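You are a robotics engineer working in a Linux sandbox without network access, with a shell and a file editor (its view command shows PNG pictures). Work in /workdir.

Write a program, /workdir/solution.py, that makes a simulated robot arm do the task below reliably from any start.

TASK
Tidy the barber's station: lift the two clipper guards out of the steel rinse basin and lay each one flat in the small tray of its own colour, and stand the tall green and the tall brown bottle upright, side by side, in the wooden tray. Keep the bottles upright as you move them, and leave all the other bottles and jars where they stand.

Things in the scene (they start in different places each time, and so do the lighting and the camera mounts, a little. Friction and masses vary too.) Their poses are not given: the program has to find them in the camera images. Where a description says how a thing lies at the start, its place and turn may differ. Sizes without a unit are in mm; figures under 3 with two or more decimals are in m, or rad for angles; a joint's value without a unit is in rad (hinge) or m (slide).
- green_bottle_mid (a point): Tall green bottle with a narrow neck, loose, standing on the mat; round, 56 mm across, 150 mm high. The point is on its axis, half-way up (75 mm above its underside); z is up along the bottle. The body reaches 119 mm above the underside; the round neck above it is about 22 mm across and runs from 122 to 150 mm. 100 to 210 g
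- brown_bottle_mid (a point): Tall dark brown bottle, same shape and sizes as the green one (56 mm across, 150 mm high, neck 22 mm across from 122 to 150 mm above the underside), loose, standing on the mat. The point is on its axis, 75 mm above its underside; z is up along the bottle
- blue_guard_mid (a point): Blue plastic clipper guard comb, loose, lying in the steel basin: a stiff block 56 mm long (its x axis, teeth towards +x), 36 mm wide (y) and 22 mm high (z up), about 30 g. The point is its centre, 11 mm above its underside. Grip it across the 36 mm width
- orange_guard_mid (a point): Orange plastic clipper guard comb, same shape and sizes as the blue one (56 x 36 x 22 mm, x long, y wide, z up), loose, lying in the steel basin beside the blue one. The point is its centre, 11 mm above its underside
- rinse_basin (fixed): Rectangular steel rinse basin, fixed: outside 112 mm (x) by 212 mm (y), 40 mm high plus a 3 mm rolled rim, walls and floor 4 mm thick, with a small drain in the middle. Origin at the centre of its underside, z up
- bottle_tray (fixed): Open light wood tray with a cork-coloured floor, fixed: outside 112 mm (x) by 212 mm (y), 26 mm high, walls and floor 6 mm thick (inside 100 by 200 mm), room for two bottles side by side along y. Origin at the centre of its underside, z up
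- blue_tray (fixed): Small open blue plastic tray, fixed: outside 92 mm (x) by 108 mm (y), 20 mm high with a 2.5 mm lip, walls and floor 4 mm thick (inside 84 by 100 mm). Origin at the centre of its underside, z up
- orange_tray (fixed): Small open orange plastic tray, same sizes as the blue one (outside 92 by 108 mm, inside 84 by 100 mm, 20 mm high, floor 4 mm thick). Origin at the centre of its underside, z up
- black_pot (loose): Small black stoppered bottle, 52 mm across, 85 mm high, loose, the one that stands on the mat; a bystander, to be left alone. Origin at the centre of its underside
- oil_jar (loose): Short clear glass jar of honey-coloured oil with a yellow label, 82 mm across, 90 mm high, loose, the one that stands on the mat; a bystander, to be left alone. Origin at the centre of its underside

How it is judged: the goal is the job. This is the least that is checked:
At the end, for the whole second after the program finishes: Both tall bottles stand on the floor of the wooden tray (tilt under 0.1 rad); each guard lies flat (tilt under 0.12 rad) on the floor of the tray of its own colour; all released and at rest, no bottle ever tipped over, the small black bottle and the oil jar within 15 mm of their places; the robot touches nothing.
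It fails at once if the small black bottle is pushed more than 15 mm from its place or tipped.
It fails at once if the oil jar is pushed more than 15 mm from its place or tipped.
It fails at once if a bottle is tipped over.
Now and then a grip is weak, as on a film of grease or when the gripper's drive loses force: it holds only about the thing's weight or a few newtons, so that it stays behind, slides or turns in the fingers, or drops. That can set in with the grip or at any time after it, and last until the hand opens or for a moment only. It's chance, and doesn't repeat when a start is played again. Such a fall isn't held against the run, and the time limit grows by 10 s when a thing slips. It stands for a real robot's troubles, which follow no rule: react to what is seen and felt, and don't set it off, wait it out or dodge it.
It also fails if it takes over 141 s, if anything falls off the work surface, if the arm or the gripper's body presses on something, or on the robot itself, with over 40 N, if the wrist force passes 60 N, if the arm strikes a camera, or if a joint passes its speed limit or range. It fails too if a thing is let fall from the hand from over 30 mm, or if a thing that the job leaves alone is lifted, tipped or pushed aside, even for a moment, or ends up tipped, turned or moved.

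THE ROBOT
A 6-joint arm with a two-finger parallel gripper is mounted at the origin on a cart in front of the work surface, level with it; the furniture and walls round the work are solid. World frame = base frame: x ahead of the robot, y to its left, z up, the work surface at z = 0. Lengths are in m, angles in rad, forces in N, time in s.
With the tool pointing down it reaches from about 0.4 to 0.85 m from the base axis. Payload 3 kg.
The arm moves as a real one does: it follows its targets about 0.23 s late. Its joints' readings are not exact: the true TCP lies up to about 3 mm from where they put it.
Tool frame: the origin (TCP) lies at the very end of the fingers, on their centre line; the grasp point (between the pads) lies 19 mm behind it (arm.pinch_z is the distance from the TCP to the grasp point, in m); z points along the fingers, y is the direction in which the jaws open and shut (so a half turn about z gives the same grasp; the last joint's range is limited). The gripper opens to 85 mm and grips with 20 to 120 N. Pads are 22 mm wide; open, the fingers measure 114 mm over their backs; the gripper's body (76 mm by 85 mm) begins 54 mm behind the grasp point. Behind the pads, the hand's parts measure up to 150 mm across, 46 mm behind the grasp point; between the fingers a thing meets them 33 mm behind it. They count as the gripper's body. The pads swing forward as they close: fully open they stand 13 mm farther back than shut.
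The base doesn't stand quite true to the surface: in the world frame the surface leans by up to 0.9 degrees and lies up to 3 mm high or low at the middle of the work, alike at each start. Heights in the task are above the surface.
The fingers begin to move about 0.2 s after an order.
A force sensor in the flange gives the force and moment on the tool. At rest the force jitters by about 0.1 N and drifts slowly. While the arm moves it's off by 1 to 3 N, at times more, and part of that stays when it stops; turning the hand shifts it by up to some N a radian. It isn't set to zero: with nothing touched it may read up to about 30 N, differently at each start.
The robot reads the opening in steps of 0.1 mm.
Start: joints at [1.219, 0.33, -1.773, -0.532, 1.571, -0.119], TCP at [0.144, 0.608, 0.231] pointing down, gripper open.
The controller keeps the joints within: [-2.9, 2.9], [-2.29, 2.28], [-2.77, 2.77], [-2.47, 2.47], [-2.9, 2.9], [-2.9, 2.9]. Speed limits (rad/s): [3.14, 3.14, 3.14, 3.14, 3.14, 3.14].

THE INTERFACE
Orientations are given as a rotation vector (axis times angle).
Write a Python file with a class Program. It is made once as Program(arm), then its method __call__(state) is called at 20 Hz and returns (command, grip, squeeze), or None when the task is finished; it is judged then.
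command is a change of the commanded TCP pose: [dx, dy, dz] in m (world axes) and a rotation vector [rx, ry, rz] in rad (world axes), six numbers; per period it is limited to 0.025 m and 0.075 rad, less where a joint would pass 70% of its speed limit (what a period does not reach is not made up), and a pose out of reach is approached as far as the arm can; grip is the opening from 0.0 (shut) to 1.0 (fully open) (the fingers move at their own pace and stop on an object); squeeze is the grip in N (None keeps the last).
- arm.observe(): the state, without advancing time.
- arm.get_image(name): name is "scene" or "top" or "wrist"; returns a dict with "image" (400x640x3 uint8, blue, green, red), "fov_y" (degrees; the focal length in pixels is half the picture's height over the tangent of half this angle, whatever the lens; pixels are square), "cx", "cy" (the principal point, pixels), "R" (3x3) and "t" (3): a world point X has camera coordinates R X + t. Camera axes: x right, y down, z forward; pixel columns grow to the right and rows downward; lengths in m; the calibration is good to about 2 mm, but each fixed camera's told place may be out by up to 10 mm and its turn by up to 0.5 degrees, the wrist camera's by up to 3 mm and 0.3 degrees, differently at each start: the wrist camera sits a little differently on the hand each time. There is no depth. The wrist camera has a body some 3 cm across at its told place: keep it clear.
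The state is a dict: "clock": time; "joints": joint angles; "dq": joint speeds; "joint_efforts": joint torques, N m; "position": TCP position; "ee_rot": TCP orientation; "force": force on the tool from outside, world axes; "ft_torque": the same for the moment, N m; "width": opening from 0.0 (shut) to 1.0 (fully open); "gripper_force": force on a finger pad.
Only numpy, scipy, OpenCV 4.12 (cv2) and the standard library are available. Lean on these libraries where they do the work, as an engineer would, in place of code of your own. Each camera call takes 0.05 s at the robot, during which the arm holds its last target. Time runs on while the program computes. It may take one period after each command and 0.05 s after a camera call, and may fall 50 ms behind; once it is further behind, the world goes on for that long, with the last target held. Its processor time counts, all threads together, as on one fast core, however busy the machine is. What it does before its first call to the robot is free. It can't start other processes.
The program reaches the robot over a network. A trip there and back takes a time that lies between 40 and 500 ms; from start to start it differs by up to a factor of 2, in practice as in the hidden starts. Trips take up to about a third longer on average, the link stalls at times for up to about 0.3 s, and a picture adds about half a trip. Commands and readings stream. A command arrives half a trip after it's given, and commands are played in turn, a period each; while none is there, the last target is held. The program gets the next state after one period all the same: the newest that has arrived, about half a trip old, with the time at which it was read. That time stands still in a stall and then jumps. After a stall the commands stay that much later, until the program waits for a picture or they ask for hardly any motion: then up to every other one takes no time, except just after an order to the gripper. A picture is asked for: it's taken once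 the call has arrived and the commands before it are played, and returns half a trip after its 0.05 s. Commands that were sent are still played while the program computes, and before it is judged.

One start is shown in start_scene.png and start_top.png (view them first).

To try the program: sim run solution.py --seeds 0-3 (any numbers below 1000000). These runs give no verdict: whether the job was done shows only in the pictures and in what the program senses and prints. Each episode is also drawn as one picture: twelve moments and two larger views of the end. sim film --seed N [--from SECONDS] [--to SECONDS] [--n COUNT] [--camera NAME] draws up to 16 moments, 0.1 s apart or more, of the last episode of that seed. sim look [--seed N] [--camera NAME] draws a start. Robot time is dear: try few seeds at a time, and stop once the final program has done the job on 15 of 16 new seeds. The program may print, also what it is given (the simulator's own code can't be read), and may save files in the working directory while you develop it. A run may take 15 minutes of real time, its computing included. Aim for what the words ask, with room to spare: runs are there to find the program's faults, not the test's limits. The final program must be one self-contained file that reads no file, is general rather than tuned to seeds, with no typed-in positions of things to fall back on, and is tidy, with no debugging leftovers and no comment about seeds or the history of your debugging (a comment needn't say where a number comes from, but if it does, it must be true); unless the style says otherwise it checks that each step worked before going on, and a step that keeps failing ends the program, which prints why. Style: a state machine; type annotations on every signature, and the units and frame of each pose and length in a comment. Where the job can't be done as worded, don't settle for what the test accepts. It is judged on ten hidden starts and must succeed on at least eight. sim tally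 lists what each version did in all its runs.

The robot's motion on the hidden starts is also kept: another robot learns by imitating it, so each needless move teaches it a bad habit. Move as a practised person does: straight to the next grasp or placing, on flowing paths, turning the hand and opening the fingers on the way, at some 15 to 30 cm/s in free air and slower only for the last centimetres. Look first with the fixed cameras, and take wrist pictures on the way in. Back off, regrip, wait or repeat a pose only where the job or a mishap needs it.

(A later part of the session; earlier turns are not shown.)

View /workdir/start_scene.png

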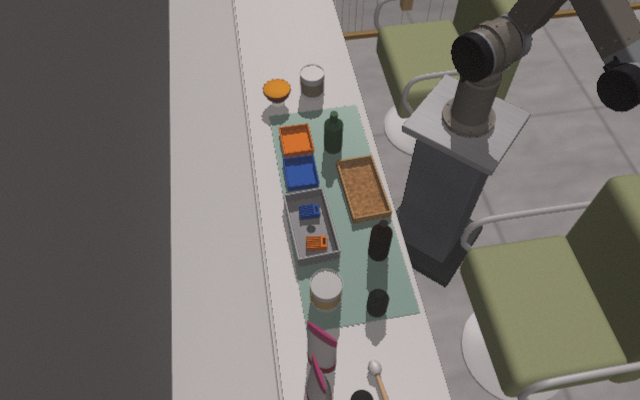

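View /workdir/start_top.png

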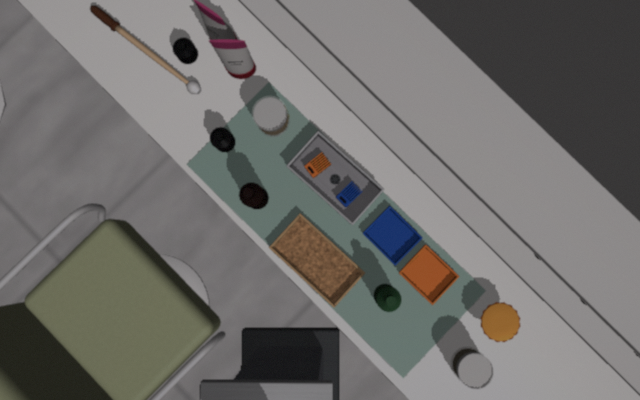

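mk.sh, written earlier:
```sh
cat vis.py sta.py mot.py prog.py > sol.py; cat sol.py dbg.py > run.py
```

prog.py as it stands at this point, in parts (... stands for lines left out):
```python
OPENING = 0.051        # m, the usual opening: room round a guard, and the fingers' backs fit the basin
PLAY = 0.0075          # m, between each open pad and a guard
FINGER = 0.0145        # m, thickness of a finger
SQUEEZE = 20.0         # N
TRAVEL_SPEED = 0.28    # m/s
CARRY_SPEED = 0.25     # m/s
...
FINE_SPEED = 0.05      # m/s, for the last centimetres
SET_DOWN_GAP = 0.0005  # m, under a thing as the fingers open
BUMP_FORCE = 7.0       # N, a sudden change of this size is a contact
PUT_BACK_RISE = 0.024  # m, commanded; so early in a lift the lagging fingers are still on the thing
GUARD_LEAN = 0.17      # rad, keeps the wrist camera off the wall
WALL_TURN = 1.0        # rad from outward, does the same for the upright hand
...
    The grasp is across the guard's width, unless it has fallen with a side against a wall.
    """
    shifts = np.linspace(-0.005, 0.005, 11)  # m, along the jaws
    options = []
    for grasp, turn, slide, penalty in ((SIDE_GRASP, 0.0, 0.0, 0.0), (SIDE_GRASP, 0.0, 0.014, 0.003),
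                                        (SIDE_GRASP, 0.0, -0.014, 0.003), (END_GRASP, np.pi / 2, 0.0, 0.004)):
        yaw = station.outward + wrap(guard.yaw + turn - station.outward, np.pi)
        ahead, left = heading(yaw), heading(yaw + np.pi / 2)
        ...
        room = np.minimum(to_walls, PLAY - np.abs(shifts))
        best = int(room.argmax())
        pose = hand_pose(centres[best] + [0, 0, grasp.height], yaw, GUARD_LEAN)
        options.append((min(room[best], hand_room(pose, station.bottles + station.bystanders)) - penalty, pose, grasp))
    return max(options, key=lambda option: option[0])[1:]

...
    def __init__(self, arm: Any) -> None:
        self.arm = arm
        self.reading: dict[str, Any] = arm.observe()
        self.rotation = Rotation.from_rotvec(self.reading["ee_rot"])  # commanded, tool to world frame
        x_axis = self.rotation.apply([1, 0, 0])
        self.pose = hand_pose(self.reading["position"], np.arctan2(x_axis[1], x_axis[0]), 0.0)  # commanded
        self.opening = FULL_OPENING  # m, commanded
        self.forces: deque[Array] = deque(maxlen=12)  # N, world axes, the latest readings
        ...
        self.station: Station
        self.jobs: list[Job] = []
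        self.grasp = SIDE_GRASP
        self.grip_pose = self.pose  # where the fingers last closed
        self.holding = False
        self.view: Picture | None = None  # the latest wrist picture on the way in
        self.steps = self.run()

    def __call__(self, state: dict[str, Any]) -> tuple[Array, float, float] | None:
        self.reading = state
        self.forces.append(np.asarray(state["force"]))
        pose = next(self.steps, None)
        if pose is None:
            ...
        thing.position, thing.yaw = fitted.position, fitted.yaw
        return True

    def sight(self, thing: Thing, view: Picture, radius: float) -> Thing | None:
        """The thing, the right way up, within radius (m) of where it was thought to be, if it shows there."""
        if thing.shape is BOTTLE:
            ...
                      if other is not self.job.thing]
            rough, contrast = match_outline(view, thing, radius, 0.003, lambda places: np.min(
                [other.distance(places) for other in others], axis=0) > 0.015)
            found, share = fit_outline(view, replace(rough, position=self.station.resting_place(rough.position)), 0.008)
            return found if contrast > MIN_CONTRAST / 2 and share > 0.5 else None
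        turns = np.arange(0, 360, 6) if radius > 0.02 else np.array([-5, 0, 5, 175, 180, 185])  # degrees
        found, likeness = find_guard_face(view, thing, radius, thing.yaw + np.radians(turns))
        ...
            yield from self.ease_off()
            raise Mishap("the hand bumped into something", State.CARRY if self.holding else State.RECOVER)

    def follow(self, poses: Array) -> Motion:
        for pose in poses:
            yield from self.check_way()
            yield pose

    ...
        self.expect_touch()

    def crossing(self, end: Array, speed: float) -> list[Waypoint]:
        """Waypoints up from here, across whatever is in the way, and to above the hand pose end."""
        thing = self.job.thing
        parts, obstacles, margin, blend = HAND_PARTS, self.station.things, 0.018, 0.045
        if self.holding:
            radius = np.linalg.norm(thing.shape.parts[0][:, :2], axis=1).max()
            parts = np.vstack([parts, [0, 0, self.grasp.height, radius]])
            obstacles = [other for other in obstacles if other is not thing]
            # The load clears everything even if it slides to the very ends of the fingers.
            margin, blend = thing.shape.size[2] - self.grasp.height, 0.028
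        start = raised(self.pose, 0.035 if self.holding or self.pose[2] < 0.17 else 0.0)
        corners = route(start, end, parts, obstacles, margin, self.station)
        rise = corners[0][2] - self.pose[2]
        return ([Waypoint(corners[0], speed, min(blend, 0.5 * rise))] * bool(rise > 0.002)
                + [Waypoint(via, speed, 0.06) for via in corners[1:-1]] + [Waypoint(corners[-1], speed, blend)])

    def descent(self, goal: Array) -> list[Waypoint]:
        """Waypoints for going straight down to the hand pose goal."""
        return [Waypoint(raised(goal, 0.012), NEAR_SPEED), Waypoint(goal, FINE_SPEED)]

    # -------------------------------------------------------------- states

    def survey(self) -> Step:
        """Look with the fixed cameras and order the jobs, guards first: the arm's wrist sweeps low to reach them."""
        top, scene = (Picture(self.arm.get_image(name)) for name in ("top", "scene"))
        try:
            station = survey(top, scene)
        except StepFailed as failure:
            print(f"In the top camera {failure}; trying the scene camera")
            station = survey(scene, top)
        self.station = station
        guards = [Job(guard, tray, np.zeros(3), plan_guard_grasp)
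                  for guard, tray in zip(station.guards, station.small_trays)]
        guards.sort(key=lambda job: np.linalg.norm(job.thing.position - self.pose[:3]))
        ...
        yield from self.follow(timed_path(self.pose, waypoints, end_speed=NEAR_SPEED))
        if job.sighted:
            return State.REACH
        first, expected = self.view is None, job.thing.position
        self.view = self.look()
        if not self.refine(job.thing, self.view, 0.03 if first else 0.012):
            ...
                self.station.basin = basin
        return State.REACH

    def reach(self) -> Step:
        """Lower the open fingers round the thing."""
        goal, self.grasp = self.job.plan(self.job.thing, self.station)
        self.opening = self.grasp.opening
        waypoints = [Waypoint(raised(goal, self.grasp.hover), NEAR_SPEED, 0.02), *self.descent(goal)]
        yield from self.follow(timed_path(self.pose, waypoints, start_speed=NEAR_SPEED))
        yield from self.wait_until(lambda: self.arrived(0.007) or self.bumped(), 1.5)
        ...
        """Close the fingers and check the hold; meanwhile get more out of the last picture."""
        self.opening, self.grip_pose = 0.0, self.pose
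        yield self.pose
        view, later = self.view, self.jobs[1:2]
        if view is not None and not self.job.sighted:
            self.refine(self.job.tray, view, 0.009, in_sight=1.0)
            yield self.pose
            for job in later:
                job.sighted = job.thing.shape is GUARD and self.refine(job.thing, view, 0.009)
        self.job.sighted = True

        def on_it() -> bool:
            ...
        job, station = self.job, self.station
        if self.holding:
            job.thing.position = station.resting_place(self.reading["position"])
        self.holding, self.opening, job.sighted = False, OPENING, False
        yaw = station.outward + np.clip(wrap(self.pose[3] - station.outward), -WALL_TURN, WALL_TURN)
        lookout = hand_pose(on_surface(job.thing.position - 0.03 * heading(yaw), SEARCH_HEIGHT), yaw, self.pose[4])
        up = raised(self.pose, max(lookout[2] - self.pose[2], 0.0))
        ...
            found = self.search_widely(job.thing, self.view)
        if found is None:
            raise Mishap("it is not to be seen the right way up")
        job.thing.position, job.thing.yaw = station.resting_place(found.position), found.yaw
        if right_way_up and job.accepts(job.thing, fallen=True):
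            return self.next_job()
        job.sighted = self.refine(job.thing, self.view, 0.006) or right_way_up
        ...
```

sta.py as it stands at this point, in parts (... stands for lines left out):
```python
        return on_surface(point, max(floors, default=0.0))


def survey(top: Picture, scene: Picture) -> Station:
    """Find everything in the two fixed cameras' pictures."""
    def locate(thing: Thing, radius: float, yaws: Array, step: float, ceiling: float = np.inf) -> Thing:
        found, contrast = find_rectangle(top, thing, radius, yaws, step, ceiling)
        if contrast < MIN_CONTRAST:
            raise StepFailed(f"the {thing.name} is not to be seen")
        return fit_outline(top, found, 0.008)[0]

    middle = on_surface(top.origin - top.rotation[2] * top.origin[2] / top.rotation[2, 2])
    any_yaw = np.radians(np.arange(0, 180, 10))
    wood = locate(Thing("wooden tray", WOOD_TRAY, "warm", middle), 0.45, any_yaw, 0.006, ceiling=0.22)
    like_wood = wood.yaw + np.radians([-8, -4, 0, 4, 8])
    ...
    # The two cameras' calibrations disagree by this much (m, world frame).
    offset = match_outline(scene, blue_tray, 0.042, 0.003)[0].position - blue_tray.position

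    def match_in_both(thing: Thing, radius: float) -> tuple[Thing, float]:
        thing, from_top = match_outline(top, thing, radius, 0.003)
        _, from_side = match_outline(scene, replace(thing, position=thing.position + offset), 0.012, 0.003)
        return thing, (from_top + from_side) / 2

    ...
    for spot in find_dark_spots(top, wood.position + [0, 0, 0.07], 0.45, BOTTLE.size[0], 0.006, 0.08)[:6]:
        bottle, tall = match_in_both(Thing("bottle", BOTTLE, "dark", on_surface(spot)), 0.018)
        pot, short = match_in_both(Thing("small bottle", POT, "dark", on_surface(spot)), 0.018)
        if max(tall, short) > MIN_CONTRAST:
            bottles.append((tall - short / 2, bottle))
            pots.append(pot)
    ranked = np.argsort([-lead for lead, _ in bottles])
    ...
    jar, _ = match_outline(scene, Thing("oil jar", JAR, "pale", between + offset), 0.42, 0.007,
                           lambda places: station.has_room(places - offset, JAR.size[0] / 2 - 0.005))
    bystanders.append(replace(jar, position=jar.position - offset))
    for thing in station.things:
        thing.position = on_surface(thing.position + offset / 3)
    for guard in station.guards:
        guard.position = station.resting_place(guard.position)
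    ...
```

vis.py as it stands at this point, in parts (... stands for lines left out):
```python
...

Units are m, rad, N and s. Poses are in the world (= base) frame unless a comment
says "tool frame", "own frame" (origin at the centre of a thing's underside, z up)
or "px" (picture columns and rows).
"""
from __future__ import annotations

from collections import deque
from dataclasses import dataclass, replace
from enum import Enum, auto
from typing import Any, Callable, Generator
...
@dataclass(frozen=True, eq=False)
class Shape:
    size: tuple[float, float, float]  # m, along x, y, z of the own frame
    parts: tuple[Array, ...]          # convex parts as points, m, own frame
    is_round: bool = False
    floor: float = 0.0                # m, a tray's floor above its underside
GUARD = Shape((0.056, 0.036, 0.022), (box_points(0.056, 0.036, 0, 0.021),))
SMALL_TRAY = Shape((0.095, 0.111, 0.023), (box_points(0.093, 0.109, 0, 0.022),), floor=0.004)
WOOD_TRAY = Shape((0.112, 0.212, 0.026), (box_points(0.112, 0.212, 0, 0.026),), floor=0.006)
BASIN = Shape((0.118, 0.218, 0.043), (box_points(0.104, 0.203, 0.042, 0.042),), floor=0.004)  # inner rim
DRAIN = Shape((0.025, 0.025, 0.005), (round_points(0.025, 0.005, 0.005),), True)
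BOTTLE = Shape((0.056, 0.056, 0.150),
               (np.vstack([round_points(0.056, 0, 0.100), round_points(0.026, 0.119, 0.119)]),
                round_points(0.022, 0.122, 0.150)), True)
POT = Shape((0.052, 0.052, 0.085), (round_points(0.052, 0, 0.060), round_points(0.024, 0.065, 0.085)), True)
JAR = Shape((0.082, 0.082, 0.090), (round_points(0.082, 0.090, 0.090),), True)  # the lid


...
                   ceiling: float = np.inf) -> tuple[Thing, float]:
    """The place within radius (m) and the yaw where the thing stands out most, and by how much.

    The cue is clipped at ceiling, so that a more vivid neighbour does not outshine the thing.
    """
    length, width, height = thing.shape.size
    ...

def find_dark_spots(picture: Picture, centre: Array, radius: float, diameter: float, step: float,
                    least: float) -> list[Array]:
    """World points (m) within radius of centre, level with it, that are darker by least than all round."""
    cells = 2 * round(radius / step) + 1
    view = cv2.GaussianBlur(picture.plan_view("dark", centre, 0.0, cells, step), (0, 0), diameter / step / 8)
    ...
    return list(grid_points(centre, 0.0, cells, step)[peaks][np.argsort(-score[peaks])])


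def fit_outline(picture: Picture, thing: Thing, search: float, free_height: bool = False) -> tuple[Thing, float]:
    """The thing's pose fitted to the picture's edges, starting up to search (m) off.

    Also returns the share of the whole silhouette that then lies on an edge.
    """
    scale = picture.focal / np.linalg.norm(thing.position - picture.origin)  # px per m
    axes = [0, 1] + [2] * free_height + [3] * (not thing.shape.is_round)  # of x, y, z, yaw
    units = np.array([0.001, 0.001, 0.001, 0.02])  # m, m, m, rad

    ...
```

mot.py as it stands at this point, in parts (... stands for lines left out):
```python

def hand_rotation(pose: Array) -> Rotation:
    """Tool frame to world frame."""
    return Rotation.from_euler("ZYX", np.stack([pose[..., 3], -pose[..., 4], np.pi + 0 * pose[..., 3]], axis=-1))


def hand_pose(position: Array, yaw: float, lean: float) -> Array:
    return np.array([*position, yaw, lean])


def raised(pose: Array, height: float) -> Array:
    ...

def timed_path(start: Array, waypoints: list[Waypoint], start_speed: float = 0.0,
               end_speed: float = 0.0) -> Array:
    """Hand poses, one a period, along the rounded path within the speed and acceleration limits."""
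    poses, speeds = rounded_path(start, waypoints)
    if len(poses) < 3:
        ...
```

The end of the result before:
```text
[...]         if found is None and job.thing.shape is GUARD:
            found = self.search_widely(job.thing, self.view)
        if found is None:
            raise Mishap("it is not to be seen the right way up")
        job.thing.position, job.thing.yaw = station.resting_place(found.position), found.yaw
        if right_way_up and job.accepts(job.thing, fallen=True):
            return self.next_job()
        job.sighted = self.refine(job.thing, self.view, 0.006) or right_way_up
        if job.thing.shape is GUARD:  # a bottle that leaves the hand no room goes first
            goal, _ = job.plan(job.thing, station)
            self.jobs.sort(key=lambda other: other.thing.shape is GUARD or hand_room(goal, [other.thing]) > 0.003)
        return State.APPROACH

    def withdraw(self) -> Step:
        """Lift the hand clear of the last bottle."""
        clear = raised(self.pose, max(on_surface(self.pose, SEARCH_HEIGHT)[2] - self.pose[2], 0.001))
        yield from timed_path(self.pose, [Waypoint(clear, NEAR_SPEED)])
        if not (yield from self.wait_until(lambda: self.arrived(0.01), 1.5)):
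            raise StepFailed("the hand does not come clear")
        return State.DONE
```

```bash
cd /workdir; python3 - <<'E'
def rep(s,a,b,n=1):
    assert s.count(a)>=1,a
    return s.replace(a,b)
s=open('prog.py').read()
a=s.index("        try:\n            station = survey(top"); b=s.index("        guards = [Job(")
s=s[:a]+"        self.station = station = find_station(top, scene)\n"+s[b:]
a=s.index("        first, expected = "); b=s.index("    def reach(")
s=s[:a]+'''        expected = job.thing.position
        self.view = self.look()
        if not self.refine(job.thing, self.view, 0.012 if self.aligned else 0.03):
            raise Mishap("it is not where it was expected")
        self.align(job.thing.position - expected)
        return State.REACH

'''+s[b:]
s=rep(s,"    def sight(self",'''    def align(self, error: Array) -> None:
        """Once, shift the rest of the survey by the error (m, world axes) found for the first thing."""
        if self.aligned:
            return
        self.aligned = True
        for thing in self.station.things:
            if thing is not self.job.thing:
                thing.position = thing.position + error
        basin, share = fit_outline(self.view, self.station.basin, 0.012)
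        if share > 0.6 and np.linalg.norm(basin.position - self.station.basin.position) < 0.005:
            self.station.basin = basin

    def sight(self''')
s=rep(s,"        self.view: Picture | None = None  # the latest wrist picture on the way in\n","        self.view: Picture  # the latest wrist picture on the way in\n        self.aligned = False  # whether the survey has been shifted to agree with the wrist camera\n")
s=rep(s,'''        view, later = self.view, self.jobs[1:2]
        if view is not None and not self.job.sighted:
            self.refine(self.job.tray, view, 0.009, in_sight=1.0)
            yield self.pose
            for job in later:
                job.sighted = job.thing.shape is GUARD and self.refine(job.thing, view, 0.009)
''','''        if not self.job.sighted:
            self.refine(self.job.tray, self.view, 0.009, in_sight=1.0)
            yield self.pose
            for following in self.jobs[1:2]:
                following.sighted = following.thing.shape is GUARD and self.refine(following.thing, self.view, 0.009)
''')
s=rep(s,"        self.holding, self.opening, job.sighted = False, OPENING, False\n","        self.holding, self.opening = False, OPENING\n        for pending in self.jobs:  # a falling thing may have moved the others\n            pending.sighted = False\n")
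s=rep(s,"        job.thing.position, job.thing.yaw = station.resting_place(found.position), found.yaw\n","        self.align(found.position - job.thing.position)\n        job.thing.position, job.thing.yaw = station.resting_place(found.position), found.yaw\n")
s=rep(s,'''    def descent(self, goal: Array) -> list[Waypoint]:
        """Waypoints for going straight down to the hand pose goal."""
        return [Waypoint(raised(goal, 0.012), NEAR_SPEED), Waypoint(goal, FINE_SPEED)]

''','')
s=rep(s,"0.02), *self.descent(goal)]","0.02),\n                     Waypoint(raised(goal, 0.012), NEAR_SPEED), Waypoint(goal, FINE_SPEED)]")
s=rep(s,'''        return ([Waypoint(corners[0], speed, min(blend, 0.5 * rise))] * bool(rise > 0.002)
                + [Waypoint(via, speed, 0.06) for via in corners[1:-1]] + [Waypoint(corners[-1], speed, blend)])
''','''        lift = [Waypoint(corners[0], speed, min(blend, 0.5 * rise))] if rise > 0.002 else []
        return [*lift, *(Waypoint(via, speed, 0.06) for via in corners[1:-1]), Waypoint(corners[-1], speed, blend)]
''')
s=rep(s,"HAND_PARTS, self.station.things, 0.018, 0.045\n","HAND_PARTS, self.station.things, 0.018, 0.045  # margin, blend: m\n")
s=rep(s,"self.station.things, 0.018, 0.045  # margin","self.station.things, 0.018, 0.045  # margin")
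s=rep(s,'''        start = raised(self.pose, 0.035 if self.holding or self.pose[2] < 0.17 else 0.0)
''','''        among_things = self.holding or self.pose[2] < BOTTLE.size[2] + 0.02
        start = raised(self.pose, FIRST_RISE if among_things else 0.0)
''')
s=rep(s,"PUT_BACK_RISE = ","FIRST_RISE = 0.035     # m, the least that the hand rises before it crosses over\nPUT_BACK_RISE = ")
s=rep(s,"Waypoints up from here, across whatever is in the way, and to above the hand pose end.","Waypoints at speed (m/s) up from here and across whatever is in the way, to or above the hand pose end.")
s=rep(s,"  # commanded\n","  # commanded hand pose\n")
s=rep(s,"  # where the fingers last closed","  # hand pose in which the fingers last closed")
s=rep(s,"        options.append((min(room[best], hand_room(pose, station.bottles + station.bystanders)) - penalty, pose, grasp))","        least = min(room[best], hand_room(pose, station.bottles + station.bystanders))  # m\n        options.append((least - penalty, pose, grasp))")
s=rep(s,"    options = []\n    for grasp, turn","    options = []\n    # Each way to grip: its turn (rad) and slide (m) on the guard, and the room (m) it must gain to be chosen.\n    for grasp, turn")
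s=rep(s,'''            found, share = fit_outline(view, replace(rough, position=self.station.resting_place(rough.position)), 0.008)
''','''            rough.position = self.station.resting_place(rough.position)
            found, share = fit_outline(view, rough, 0.008)
''')
s=rep(s,"    def follow(self, poses: Array) -> Motion:\n",'    def follow(self, poses: Array) -> Motion:\n        """Play hand poses, one a period, watching the load and the wrist force."""\n')
s=rep(s,"    def __call__(self, state: dict[str, Any]) -> tuple[Array, float, float] | None:\n",'    def __call__(self, state: dict[str, Any]) -> tuple[Array, float, float] | None:\n        """The change of the commanded pose (m and rad, world axes), the opening (0 to 1) and the squeeze (N)."""\n')
s=rep(s,"SQUEEZE = 20.0         # N","SQUEEZE = 20.0         # N, light, so that a load that touches down early slides before the wrist is strained")
open('prog.py','w').write(s)
s=open('sta.py').read()
s=rep(s,"def survey(top","def find_station(top")
s=rep(s,"    def locate(thing: Thing, radius: float, yaws: Array, step: float, ceiling: float = np.inf) -> Thing:\n",'    def locate(thing: Thing, radius: float, yaws: Array, step: float, ceiling: float = np.inf) -> Thing:\n        """Search within radius (m) and over yaws (rad) on a grid of step (m), then fit the edges."""\n')
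s=rep(s,"    def match_in_both(thing: Thing, radius: float) -> tuple[Thing, float]:\n",'    def match_in_both(thing: Thing, radius: float) -> tuple[Thing, float]:\n        """The best place within radius (m) seen from the top, and its contrast in both pictures."""\n')
s=rep(s,"top.rotation[2, 2])\n","top.rotation[2, 2])  # m, mid-picture\n")
s=rep(s,"    for thing in station.things:\n        thing.position = on_s","    for thing in station.things:  # weigh the two calibrations, the top camera's twice\n        thing.position = on_s")
open('sta.py','w').write(s)
s=open('vis.py').read()
s=rep(s,", free_height: bool = False","")
s=rep(s,"axes = [0, 1] + [2] * free_height + [3] * (not thing.shape.is_round)  # of x, y, z, yaw","axes = [0, 1] if thing.shape.is_round else [0, 1, 3]  # of x, y, z, yaw")
s=rep(s,"(box_points(0.104, 0.203, 0.042, 0.042),), floor=0.004)  # inner rim","(box_points(0.104, 0.203, 0.042, 0.042),), floor=0.004)  # by its inner rim")
s=rep(s,"True)  # the lid","True)  # by its lid")
s=rep(s,"# convex parts as points, m, own frame","# the convex parts it is recognised by, as points, m, own frame")
s=rep(s,"}\n\n\nMIN_CONTRAST","}\n\nMIN_CONTRAST")
s=rep(s,"\n\n\n\n","\n\n\n") if "\n\n\n\n" in s else s
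s=rep(s,"    The cue is clipped at ceiling,","    yaws are in rad and the grid's step in m. The cue is clipped at ceiling,\n   ")
s=rep(s,'''or "px" (picture columns and rows).
''','''or "px" (picture columns and rows).

The fixed cameras give every thing's rough pose. Each guard and bottle then goes through
APPROACH (with a wrist picture on the way in), REACH, GRIP, CARRY, SET_DOWN and RELEASE.
A weak grip leads to REGRIP, a lost or misplaced thing to RECOVER.
''')
s=rep(s,'''    """World points (m) within radius of centre, level with it, that are darker by least than all round."""''','''    """World points (m) within radius (m) of centre, level with it, on spots darker by least than all round.

    The spots are about diameter (m) across, the grid has step (m); the darkest comes first.
    """''')
open('vis.py','w').write(s)
s=open('mot.py').read()
s=rep(s,"def hand_pose(position: Array, yaw: float, lean: float) -> Array:\n",'def hand_pose(position: Array, yaw: float, lean: float) -> Array:\n    """The hand pose with the TCP at position (m, world frame); yaw and lean in rad."""\n')
s=rep(s,'''within the speed and acceleration limits."""''','''within the limits; speeds in m/s."""''')
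s=rep(s,'    return Rotation.from_euler("ZYX", np.stack([pose[..., 3], -pose[..., 4], np.pi + 0 * pose[..., 3]], axis=-1))','    yaw, lean = pose[..., 3], pose[..., 4]\n    return Rotation.from_euler("ZYX", np.stack([yaw, -lean, np.full_like(yaw, np.pi)], axis=-1))')
open('mot.py','w').write(s)
E
sh mk.sh; cp sol.py solution.py; awk 'length>120{print FILENAME": "FNR}' solution.py; wc -l solution.py; sed -n 295,620p solution.py
```

```bash
cd /workdir; sim run run.py --seeds 100-103 | grep -v "refine.*True\|sight.*array"
```

```text
1057 solution.py
def fit_outline(picture: Picture, thing: Thing, search: float) -> tuple[Thing, float]:
    """The thing's pose fitted to the picture's edges, starting up to search (m) off.

    Also returns the share of the whole silhouette that then lies on an edge.
    """
    scale = picture.focal / np.linalg.norm(thing.position - picture.origin)  # px per m
    axes = [0, 1] if thing.shape.is_round else [0, 1, 3]  # of x, y, z, yaw
    units = np.array([0.001, 0.001, 0.001, 0.02])  # m, m, m, rad

    def moved(start: Thing, change: Array) -> Thing:
        full = np.zeros(4)
        full[axes] = change * units[axes]
        return replace(start, position=start.position + full[:3], yaw=start.yaw + full[3])

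    share = 0.0
    for reach in (max(search * scale, 3.0), max(search * scale / 2, 3.0), 3.0):  # px
        points, normals = outline(picture, thing)
        pixels = picture.project(thing.to_world(points))
        offsets, strength = find_edges(picture, thing.colour, pixels, normals, reach)
        usable = picture.shows(pixels) & (strength > MIN_EDGE)
        if usable.sum() < 12:
            return thing, 0.0
        slopes = np.column_stack([
            ((picture.project(moved(thing, step).to_world(points)) - pixels) * normals).sum(axis=1)
            for step in np.eye(len(axes))])[usable]
        offsets = offsets[usable]
        change = least_squares(lambda x: np.concatenate([slopes @ x - offsets, 0.1 * x]), np.zeros(len(axes)),
                               jac=lambda x: np.vstack([slopes, 0.1 * np.eye(len(axes))]),
                               loss="cauchy", f_scale=reach / 3, ftol=1e-3).x
        thing = moved(thing, change)
        share = float((np.abs(slopes @ change - offsets) < 2.0).sum() / len(points))
    return thing, share


def find_edges(picture: Picture, colour: str, pixels: Array, normals: Array, reach: float) -> tuple[Array, Array]:
    """How far (px, up to reach) along each normal the cue falls most steeply, and its fall per px there."""
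    ticks = np.arange(-reach - 1, reach + 1.01, 0.5)
    tangents = normals[:, ::-1] * [1, -1]
    lines = pixels[:, None] + ticks[:, None] * normals[:, None]
    strips = np.concatenate([lines + side * tangents[:, None] for side in (-1.5, 0, 1.5)]).astype(np.float32)
    cue = picture.sample(colour, strips).reshape(3, len(pixels), -1).mean(axis=0)
    levels = cv2.remap(picture.image, strips, None, cv2.INTER_LINEAR).reshape(3, *cue.shape, 3).mean(axis=0)
    fall = (cue[:, :-4] - cue[:, 4:]) / 2
    steepest = fall.argmax(axis=1)
    # The cues are not linear in the light, so the edge itself is placed by the colour levels.
    nearby = np.abs(np.arange(fall.shape[1]) - steepest[:, None]) <= 4
    contrast = np.linalg.norm(levels[:, :-4] - levels[:, 4:], axis=2) ** 4 * nearby + 1e-9
    return contrast @ ticks[2:-2] / contrast.sum(axis=1), fall.max(axis=1)


def guard_face() -> Array:
    """How bright a guard's top is, in 1 mm cells (columns along its x, rows along its y): grooves and a black label."""
    x, y = np.meshgrid(np.arange(-26, 27), np.arange(-16, 17))  # mm, own frame
    grooves = (x > -12) * (1 - np.cos(2 * np.pi * y / 5.4)) / 2
    label = (np.abs(x + 21) <= 3) & (np.abs(y) <= 10)
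    return cv2.GaussianBlur((1 - 0.45 * grooves - label).astype(np.float32), (0, 0), 0.7)


def find_guard_face(picture: Picture, guard: Thing, radius: float, yaws: Array) -> tuple[Thing, float]:
    """The face-up guard within radius (m), and how well it correlates; works in a tray of its own colour too."""
    face, step = guard_face(), 0.001
    cells = 2 * round(radius / step) + face.shape[1]
    top = guard.position + [0, 0, GUARD.size[2]]
    best, best_score = guard, -np.inf
    for yaw in yaws:
        view = picture.plan_view(f"bright {guard.colour}", top, yaw, cells, step)
        # A faint even ripple keeps the correlation defined, and low, where the view is blank.
        view += np.float32(0.4) * (-1) ** np.arange(cells, dtype=np.float32)
        _, peak, _, corner = cv2.minMaxLoc(cv2.matchTemplate(view, face, cv2.TM_CCOEFF_NORMED))
        if peak > best_score:
            along, left = (np.array(corner) + np.array(face.shape[::-1]) // 2 - cells // 2) * step
            position = guard.position + along * heading(yaw) + left * heading(yaw + np.pi / 2)
            best, best_score = replace(guard, position=position, yaw=float(yaw)), peak
    return best, best_score


# ------------------------------------------------------------------ the station

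@dataclass
class Station:
    """Everything found on the work surface."""
    wood_tray: Thing
    basin: Thing
    small_trays: list[Thing]  # in the order of the guards
    guards: list[Thing]
    bottles: list[Thing]
    bystanders: list[Thing]

    @property
    def fixtures(self) -> list[Thing]:
        return [self.wood_tray, self.basin, *self.small_trays]

    @property
    def things(self) -> list[Thing]:
        return [*self.fixtures, *self.guards, *self.bottles, *self.bystanders]

    @property
    def outward(self) -> float:
        """Heading (rad) across the counter, from the robot towards the wall behind it."""
        across = sum(np.exp(2j * fixture.yaw) for fixture in self.fixtures)
        bearing = np.arctan2(self.wood_tray.position[1], self.wood_tray.position[0])
        return bearing + wrap(np.angle(across) / 2 - bearing, np.pi)

    def rows(self) -> tuple[float, float]:
        """Distances (m) along the outward heading of the front and the back row of fixtures."""
        distances = [fixture.position @ heading(self.outward) for fixture in self.fixtures]
        return min(distances), max(distances)

    def has_room(self, points: Array, radius: float) -> Array:
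        """Which world points (m) lie along the rows with nothing known within radius (m)."""
        front, back = self.rows()
        depths = points @ heading(self.outward)
        clear = np.min([thing.distance(points) for thing in self.things], axis=0) > radius
        return clear & (depths > front - radius) & (depths < back + radius)

    def resting_place(self, point: Array) -> Array:
        """The world point (m) on the surface, or on a fixture's floor, under or over point."""
        floors = [fixture.shape.floor for fixture in self.fixtures if fixture.distance(point) < 0]
        return on_surface(point, max(floors, default=0.0))


def find_station(top: Picture, scene: Picture) -> Station:
    """Find everything in the two fixed cameras' pictures."""
    def locate(thing: Thing, radius: float, yaws: Array, step: float, ceiling: float = np.inf) -> Thing:
        """Search within radius (m) and over yaws (rad) on a grid of step (m), then fit the edges."""
        found, contrast = find_rectangle(top, thing, radius, yaws, step, ceiling)
        if contrast < MIN_CONTRAST:
            raise StepFailed(f"the {thing.name} is not to be seen")
        return fit_outline(top, found, 0.008)[0]

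    middle = on_surface(top.origin - top.rotation[2] * top.origin[2] / top.rotation[2, 2])  # m, mid-picture
    any_yaw = np.radians(np.arange(0, 180, 10))
    wood = locate(Thing("wooden tray", WOOD_TRAY, "warm", middle), 0.45, any_yaw, 0.006, ceiling=0.22)
    like_wood = wood.yaw + np.radians([-8, -4, 0, 4, 8])
    blue_tray = locate(Thing("blue tray", SMALL_TRAY, "blue", wood.position), 0.45, like_wood, 0.004)
    orange_tray = locate(Thing("orange tray", SMALL_TRAY, "warm", blue_tray.position), 0.2, like_wood, 0.004)
    blue = locate(Thing("blue guard", GUARD, "blue", wood.position), 0.3, any_yaw, 0.004)
    orange = locate(Thing("orange guard", GUARD, "warm", blue.position), 0.15, any_yaw, 0.004)
    between = (blue.position + orange.position) / 2
    drain = match_outline(top, Thing("drain", DRAIN, "dark", between), 0.02, 0.002)[0]
    basin = Thing("basin", BASIN, "dark", drain.position, wood.yaw)

    # The two cameras' calibrations disagree by this much (m, world frame).
    offset = match_outline(scene, blue_tray, 0.042, 0.003)[0].position - blue_tray.position

    def match_in_both(thing: Thing, radius: float) -> tuple[Thing, float]:
        """The best place within radius (m) seen from the top, and its contrast in both pictures."""
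        thing, from_top = match_outline(top, thing, radius, 0.003)
        _, from_side = match_outline(scene, replace(thing, position=thing.position + offset), 0.012, 0.003)
        return thing, (from_top + from_side) / 2

    bottles, pots = [], []
    for spot in find_dark_spots(top, wood.position + [0, 0, 0.07], 0.45, BOTTLE.size[0], 0.006, 0.08)[:6]:
        bottle, tall = match_in_both(Thing("bottle", BOTTLE, "dark", on_surface(spot)), 0.018)
        pot, short = match_in_both(Thing("small bottle", POT, "dark", on_surface(spot)), 0.018)
        if max(tall, short) > MIN_CONTRAST:
            bottles.append((tall - short / 2, bottle))
            pots.append(pot)
    ranked = np.argsort([-lead for lead, _ in bottles])
    if len(ranked) < 2:
        raise StepFailed("two tall bottles are not to be seen")
    bystanders = [pots[i] for i in ranked[2:]]

    station = Station(wood, basin, [blue_tray, orange_tray], [blue, orange],
                      [bottles[i][1] for i in ranked[:2]], bystanders)
    jar, _ = match_outline(scene, Thing("oil jar", JAR, "pale", between + offset), 0.42, 0.007,
                           lambda places: station.has_room(places - offset, JAR.size[0] / 2 - 0.005))
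    bystanders.append(replace(jar, position=jar.position - offset))
    for thing in station.things:  # weigh the two calibrations, the top camera's twice
        thing.position = on_surface(thing.position + offset / 3)
    for guard in station.guards:
        guard.position = station.resting_place(guard.position)
    return station


# ------------------------------------------------------------------ motion
# A hand pose is [x, y, z, yaw, lean]: the TCP (m, world frame), the heading of the tool's
# x axis (rad from world x) and the angle (rad) by which the fingers point out along that heading.

PERIOD = 0.05         # s
ACCELERATION = 0.7    # m/s^2, along and across the path
POSE_SCALE = np.array([1, 1, 1, 0.22, 0.3])  # m per m and m per rad: how turns count as path length


def hand_rotation(pose: Array) -> Rotation:
    """Tool frame to world frame."""
    yaw, lean = pose[..., 3], pose[..., 4]
    return Rotation.from_euler("ZYX", np.stack([yaw, -lean, np.full_like(yaw, np.pi)], axis=-1))


def hand_pose(position: Array, yaw: float, lean: float) -> Array:
    """The hand pose with the TCP at position (m, world frame); yaw and lean in rad."""
    return np.array([*position, yaw, lean])


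def raised(pose: Array, height: float) -> Array:
    """The hand pose moved up by height (m)."""
    return pose + [0, 0, height, 0, 0]


@dataclass
class Waypoint:
    pose: Array         # hand pose
    speed: float        # m/s, on the way to it
    blend: float = 0.0  # m, how far from it the path starts to round the corner


def rounded_path(start: Array, waypoints: list[Waypoint]) -> tuple[Array, Array]:
    """Closely spaced hand poses from start through the waypoints, and the speed limit (m/s) at each."""
    corners = [start * POSE_SCALE] + [w.pose * POSE_SCALE for w in waypoints]
    points, limits = [corners[0][None]], [np.array([waypoints[0].speed])]

    def add(a: Array, via: Array, b: Array, speed_a: float, speed_b: float) -> None:
        length = np.linalg.norm(via - a) + np.linalg.norm(b - via)
        if length > 1e-5:
            u = np.linspace(0, 1, int(length / 0.002) + 3)[1:, None]
            points.append((1 - u) ** 2 * a + 2 * u * (1 - u) * via + u ** 2 * b)
            limits.append(speed_a + u[:, 0] * (speed_b - speed_a))

    for i, waypoint in enumerate(waypoints, 1):
        here, corner = points[-1][-1], corners[i]
        if i == len(waypoints):
            add(here, (here + corner) / 2, corner, waypoint.speed, waypoint.speed)
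            break
        back, ahead = here - corner, corners[i + 1] - corner
        share = 0.5 if i + 1 < len(waypoints) and waypoints[i].blend else 0.95
        entry = corner + back * min(1.0, waypoint.blend / (np.linalg.norm(back) + 1e-9))
        leave = corner + ahead * min(share, waypoint.blend / (np.linalg.norm(ahead) + 1e-9))
        add(here, (here + entry) / 2, entry, waypoint.speed, waypoint.speed)
        add(entry, corner, leave, waypoint.speed, waypoints[i].speed)
    return np.vstack(points) / POSE_SCALE, np.concatenate(limits)


def timed_path(start: Array, waypoints: list[Waypoint], start_speed: float = 0.0,
               end_speed: float = 0.0) -> Array:
    """Hand poses, one a period, along the rounded path within the limits; speeds in m/s."""
    poses, speeds = rounded_path(start, waypoints)
    if len(poses) < 3:
        return waypoints[-1].pose[None]
    steps = np.diff(poses * POSE_SCALE, axis=0)
    lengths = np.linalg.norm(steps, axis=1) + 1e-9
    bend = np.linalg.norm(np.diff(steps / lengths[:, None], axis=0), axis=1) / lengths[1:]  # 1/m
    speeds[1:-1] = np.minimum(speeds[1:-1], np.sqrt(2 * ACCELERATION / (bend + 1e-6)))
    speeds[0], speeds[-1] = min(speeds[0], start_speed), min(speeds[-1], end_speed)
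    gain = 2 * ACCELERATION * np.concatenate([[0], np.cumsum(lengths)])
    squares = np.minimum(np.minimum.accumulate(speeds ** 2 - gain) + gain,
                         np.minimum.accumulate((speeds ** 2 + gain)[::-1])[::-1] - gain)
    speeds = np.sqrt(np.maximum(squares, 0))
    times = np.concatenate([[0], np.cumsum(2 * lengths / (speeds[1:] + speeds[:-1] + 1e-9))])
    ticks = np.linspace(0, times[-1], int(np.ceil(times[-1] / PERIOD)) + 1)[1:]
    return np.column_stack([np.interp(ticks, times, column) for column in poses.T])


# The hand as upright cylinders: the centre of each one's underside (m, tool frame) and its radius (m).
HAND_PARTS = np.array([
    [0, 0.032, 0, 0.014], [0, -0.032, 0, 0.014],          # fingers
    [0, 0.040, -0.04, 0.022], [0, -0.040, -0.04, 0.022],  # their links
    [0, 0.050, -0.06, 0.025], [0, -0.050, -0.06, 0.025],  # knuckles
    [0, 0, -0.055, 0.045],                                # body
    [0.08, -0.021, -0.125, 0.025],                        # camera
])
SIDE_MARGIN = 0.018  # m, kept beside things that the hand does not pass over


def hand_room(pose: Array, things: list[Thing]) -> float:
    """The least sideways gap (m) between the hand at that pose and the things that reach up to its parts."""
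    centres = pose[:3] + hand_rotation(pose).apply(HAND_PARTS[:, :3])
    return min(np.min(thing.distance(centres) - HAND_PARTS[:, 3], initial=np.inf,
                      where=centres[:, 2] < thing.position[2] + thing.shape.size[2]) for thing in things)


def route(start: Array, end: Array, parts: Array, obstacles: list[Thing], margin: float,
          station: Station) -> list[Array]:
    """Hand poses from start to end, raised and bent aside no more than clearing the obstacles needs.

    parts are as HAND_PARTS; they pass margin (m) above whatever they come near.
    """
    chord = end - start
    aside = np.array([-chord[1], chord[0], 0, 0, 0]) / (np.hypot(*chord[:2]) + 1e-9)
    vias = np.array([start + 0.5 * chord] + [start + share * chord + bend * aside for share in (0.35, 0.65)
                                             for bend in (-0.09, -0.06, -0.03, 0.03, 0.06, 0.09)])
    front, back = station.rows()
    depths = vias[:, :3] @ heading(station.outward)
    vias = vias[((depths > front) & (depths < back)) | (np.arange(len(vias)) == 0)]
    u = np.linspace(0, 1, 12)[:, None]
    poses = np.concatenate([start + u * (vias[:, None] - start), vias[:, None] + u * (end - vias[:, None])], axis=1)
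    rotations = hand_rotation(poses.reshape(-1, 5)).as_matrix().reshape(*poses.shape[:2], 3, 3)
    arms = np.einsum("vsij,pj->vspi", rotations, parts[:, :3])  # m, world axes, from the TCP to each part
    needed = np.zeros(poses.shape[:2])  # m, lowest TCP height at each pose
    for thing in obstacles:
        near = thing.distance(poses[:, :, None, :3] + arms) < parts[:, 3] + SIDE_MARGIN
        above = thing.position[2] + thing.shape.size[2] + margin - arms[..., 2]
        needed = np.maximum(needed, (above * near).max(axis=2))
    levels = (needed * (needed > poses[..., 2])).max(axis=1)
    lengths = np.linalg.norm(vias[:, :2] - start[:2], axis=1) + np.linalg.norm(end[:2] - vias[:, :2], axis=1)
    best = int(np.argmin(lengths + np.maximum(levels - start[2], 0) + np.maximum(levels - end[2], 0)))
    corners = [start, vias[best], end] if best else [start, end]
    return [raised(corner, max(levels[best] - corner[2], 0)) for corner in corners]


# ------------------------------------------------------------------ the task

FULL_OPENING = 0.085   # m
OPENING = 0.051        # m, the usual opening: room round a guard, and the fingers' backs fit the basin
PLAY = 0.0075          # m, between each open pad and a guard
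FINGER = 0.0145        # m, thickness of a finger
SQUEEZE = 20.0         # N, light, so that a load that touches down early slides before the wrist is strained
TRAVEL_SPEED = 0.28    # m/s
CARRY_SPEED = 0.25     # m/s
NEAR_SPEED = 0.15      # m/s, going down between things
FINE_SPEED = 0.05      # m/s, for the last centimetres
SET_DOWN_GAP = 0.0005  # m, under a thing as the fingers open
BUMP_FORCE = 7.0       # N, a sudden change of this size is a contact
FIRST_RISE = 0.035     # m, the least that the hand rises before it crosses over
PUT_BACK_RISE = 0.024  # m, commanded; so early in a lift the lagging fingers are still on the thing
GUARD_LEAN = 0.17      # rad, keeps the wrist camera off the wall
WALL_TURN = 1.0        # rad from outward, does the same for the upright hand
SLOT_OFFSET = 0.044    # m, of each bottle from the middle of the wooden tray
SEARCH_HEIGHT = 0.20   # m, of the TCP above the surface when looking for a lost thing
MAX_MISHAPS = 4        # per thing


@dataclass(frozen=True)
class Grasp:
    width: float    # m, between the pads when they hold the thing
    opening: float  # m, between the pads on the way in and out
```

```text
seed 100: ran (28.67 s, 0.13 s of it while the program computed)
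  peaks (forces smoothed over 0.04 s; joint_speed as a share of its limit): {'wrist_N': 3.67, 'joint_speed': 0.31}
  printed:
    d/r8.pk
      5.6 refine blue tray False [0. 0. 0.]
      16.7 refine wooden tray False [0. 0. 0.]
      22.8 refine wooden tray False [0. 0. 0.]
    Both guards and both bottles are in their trays.
seed 101: ran (30.03 s, 0.14 s of it while the program computed)
  peaks (forces smoothed over 0.04 s; joint_speed as a share of its limit): {'wrist_N': 5.25, 'joint_speed': 0.33}
  printed:
    d/r9.pk
      6.0 refine orange tray False [0. 0. 0.]
      17.0 refine wooden tray False [0. 0. 0.]
    23.0 s, CARRY, bottle: the grip has gone weak
    Both guards and both bottles are in their trays.
seed 102: ran (30.28 s, 0.15 s of it while the program computed)
  peaks (forces smoothed over 0.04 s; joint_speed as a share of its limit): {'wrist_N': 3.49, 'joint_speed': 0.29}
  printed:
    d/r7.pk
      6.0 refine orange tray False [0. 0. 0.]
      17.3 refine wooden tray False [0. 0. 0.]
    23.3 s, CARRY, bottle: the grip has gone weak
    Both guards and both bottles are in their trays.
seed 103: ran (29.12 s, 0.13 s of it while the program computed)
  peaks (forces smoothed over 0.04 s; joint_speed as a share of its limit): {'wrist_N': 3.39, 'joint_speed': 0.31}
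  printed:
    d/r7.pk
      5.9 refine blue tray False [0. 0. 0.]
      17.3 refine wooden tray False [0. 0. 0.]
      23.4 refine wooden tray False [0. 0. 0.]
    Both guards and both bottles are in their trays.
seed 100 drawn, picture: /workdir/pics/film_30_100.png
seed 101 drawn, picture: /workdir/pics/film_30_101.png
seed 102 drawn, picture: /workdir/pics/film_30_102.png
seed 103 drawn, picture: /workdir/pics/film_30_103.png
4 run
```

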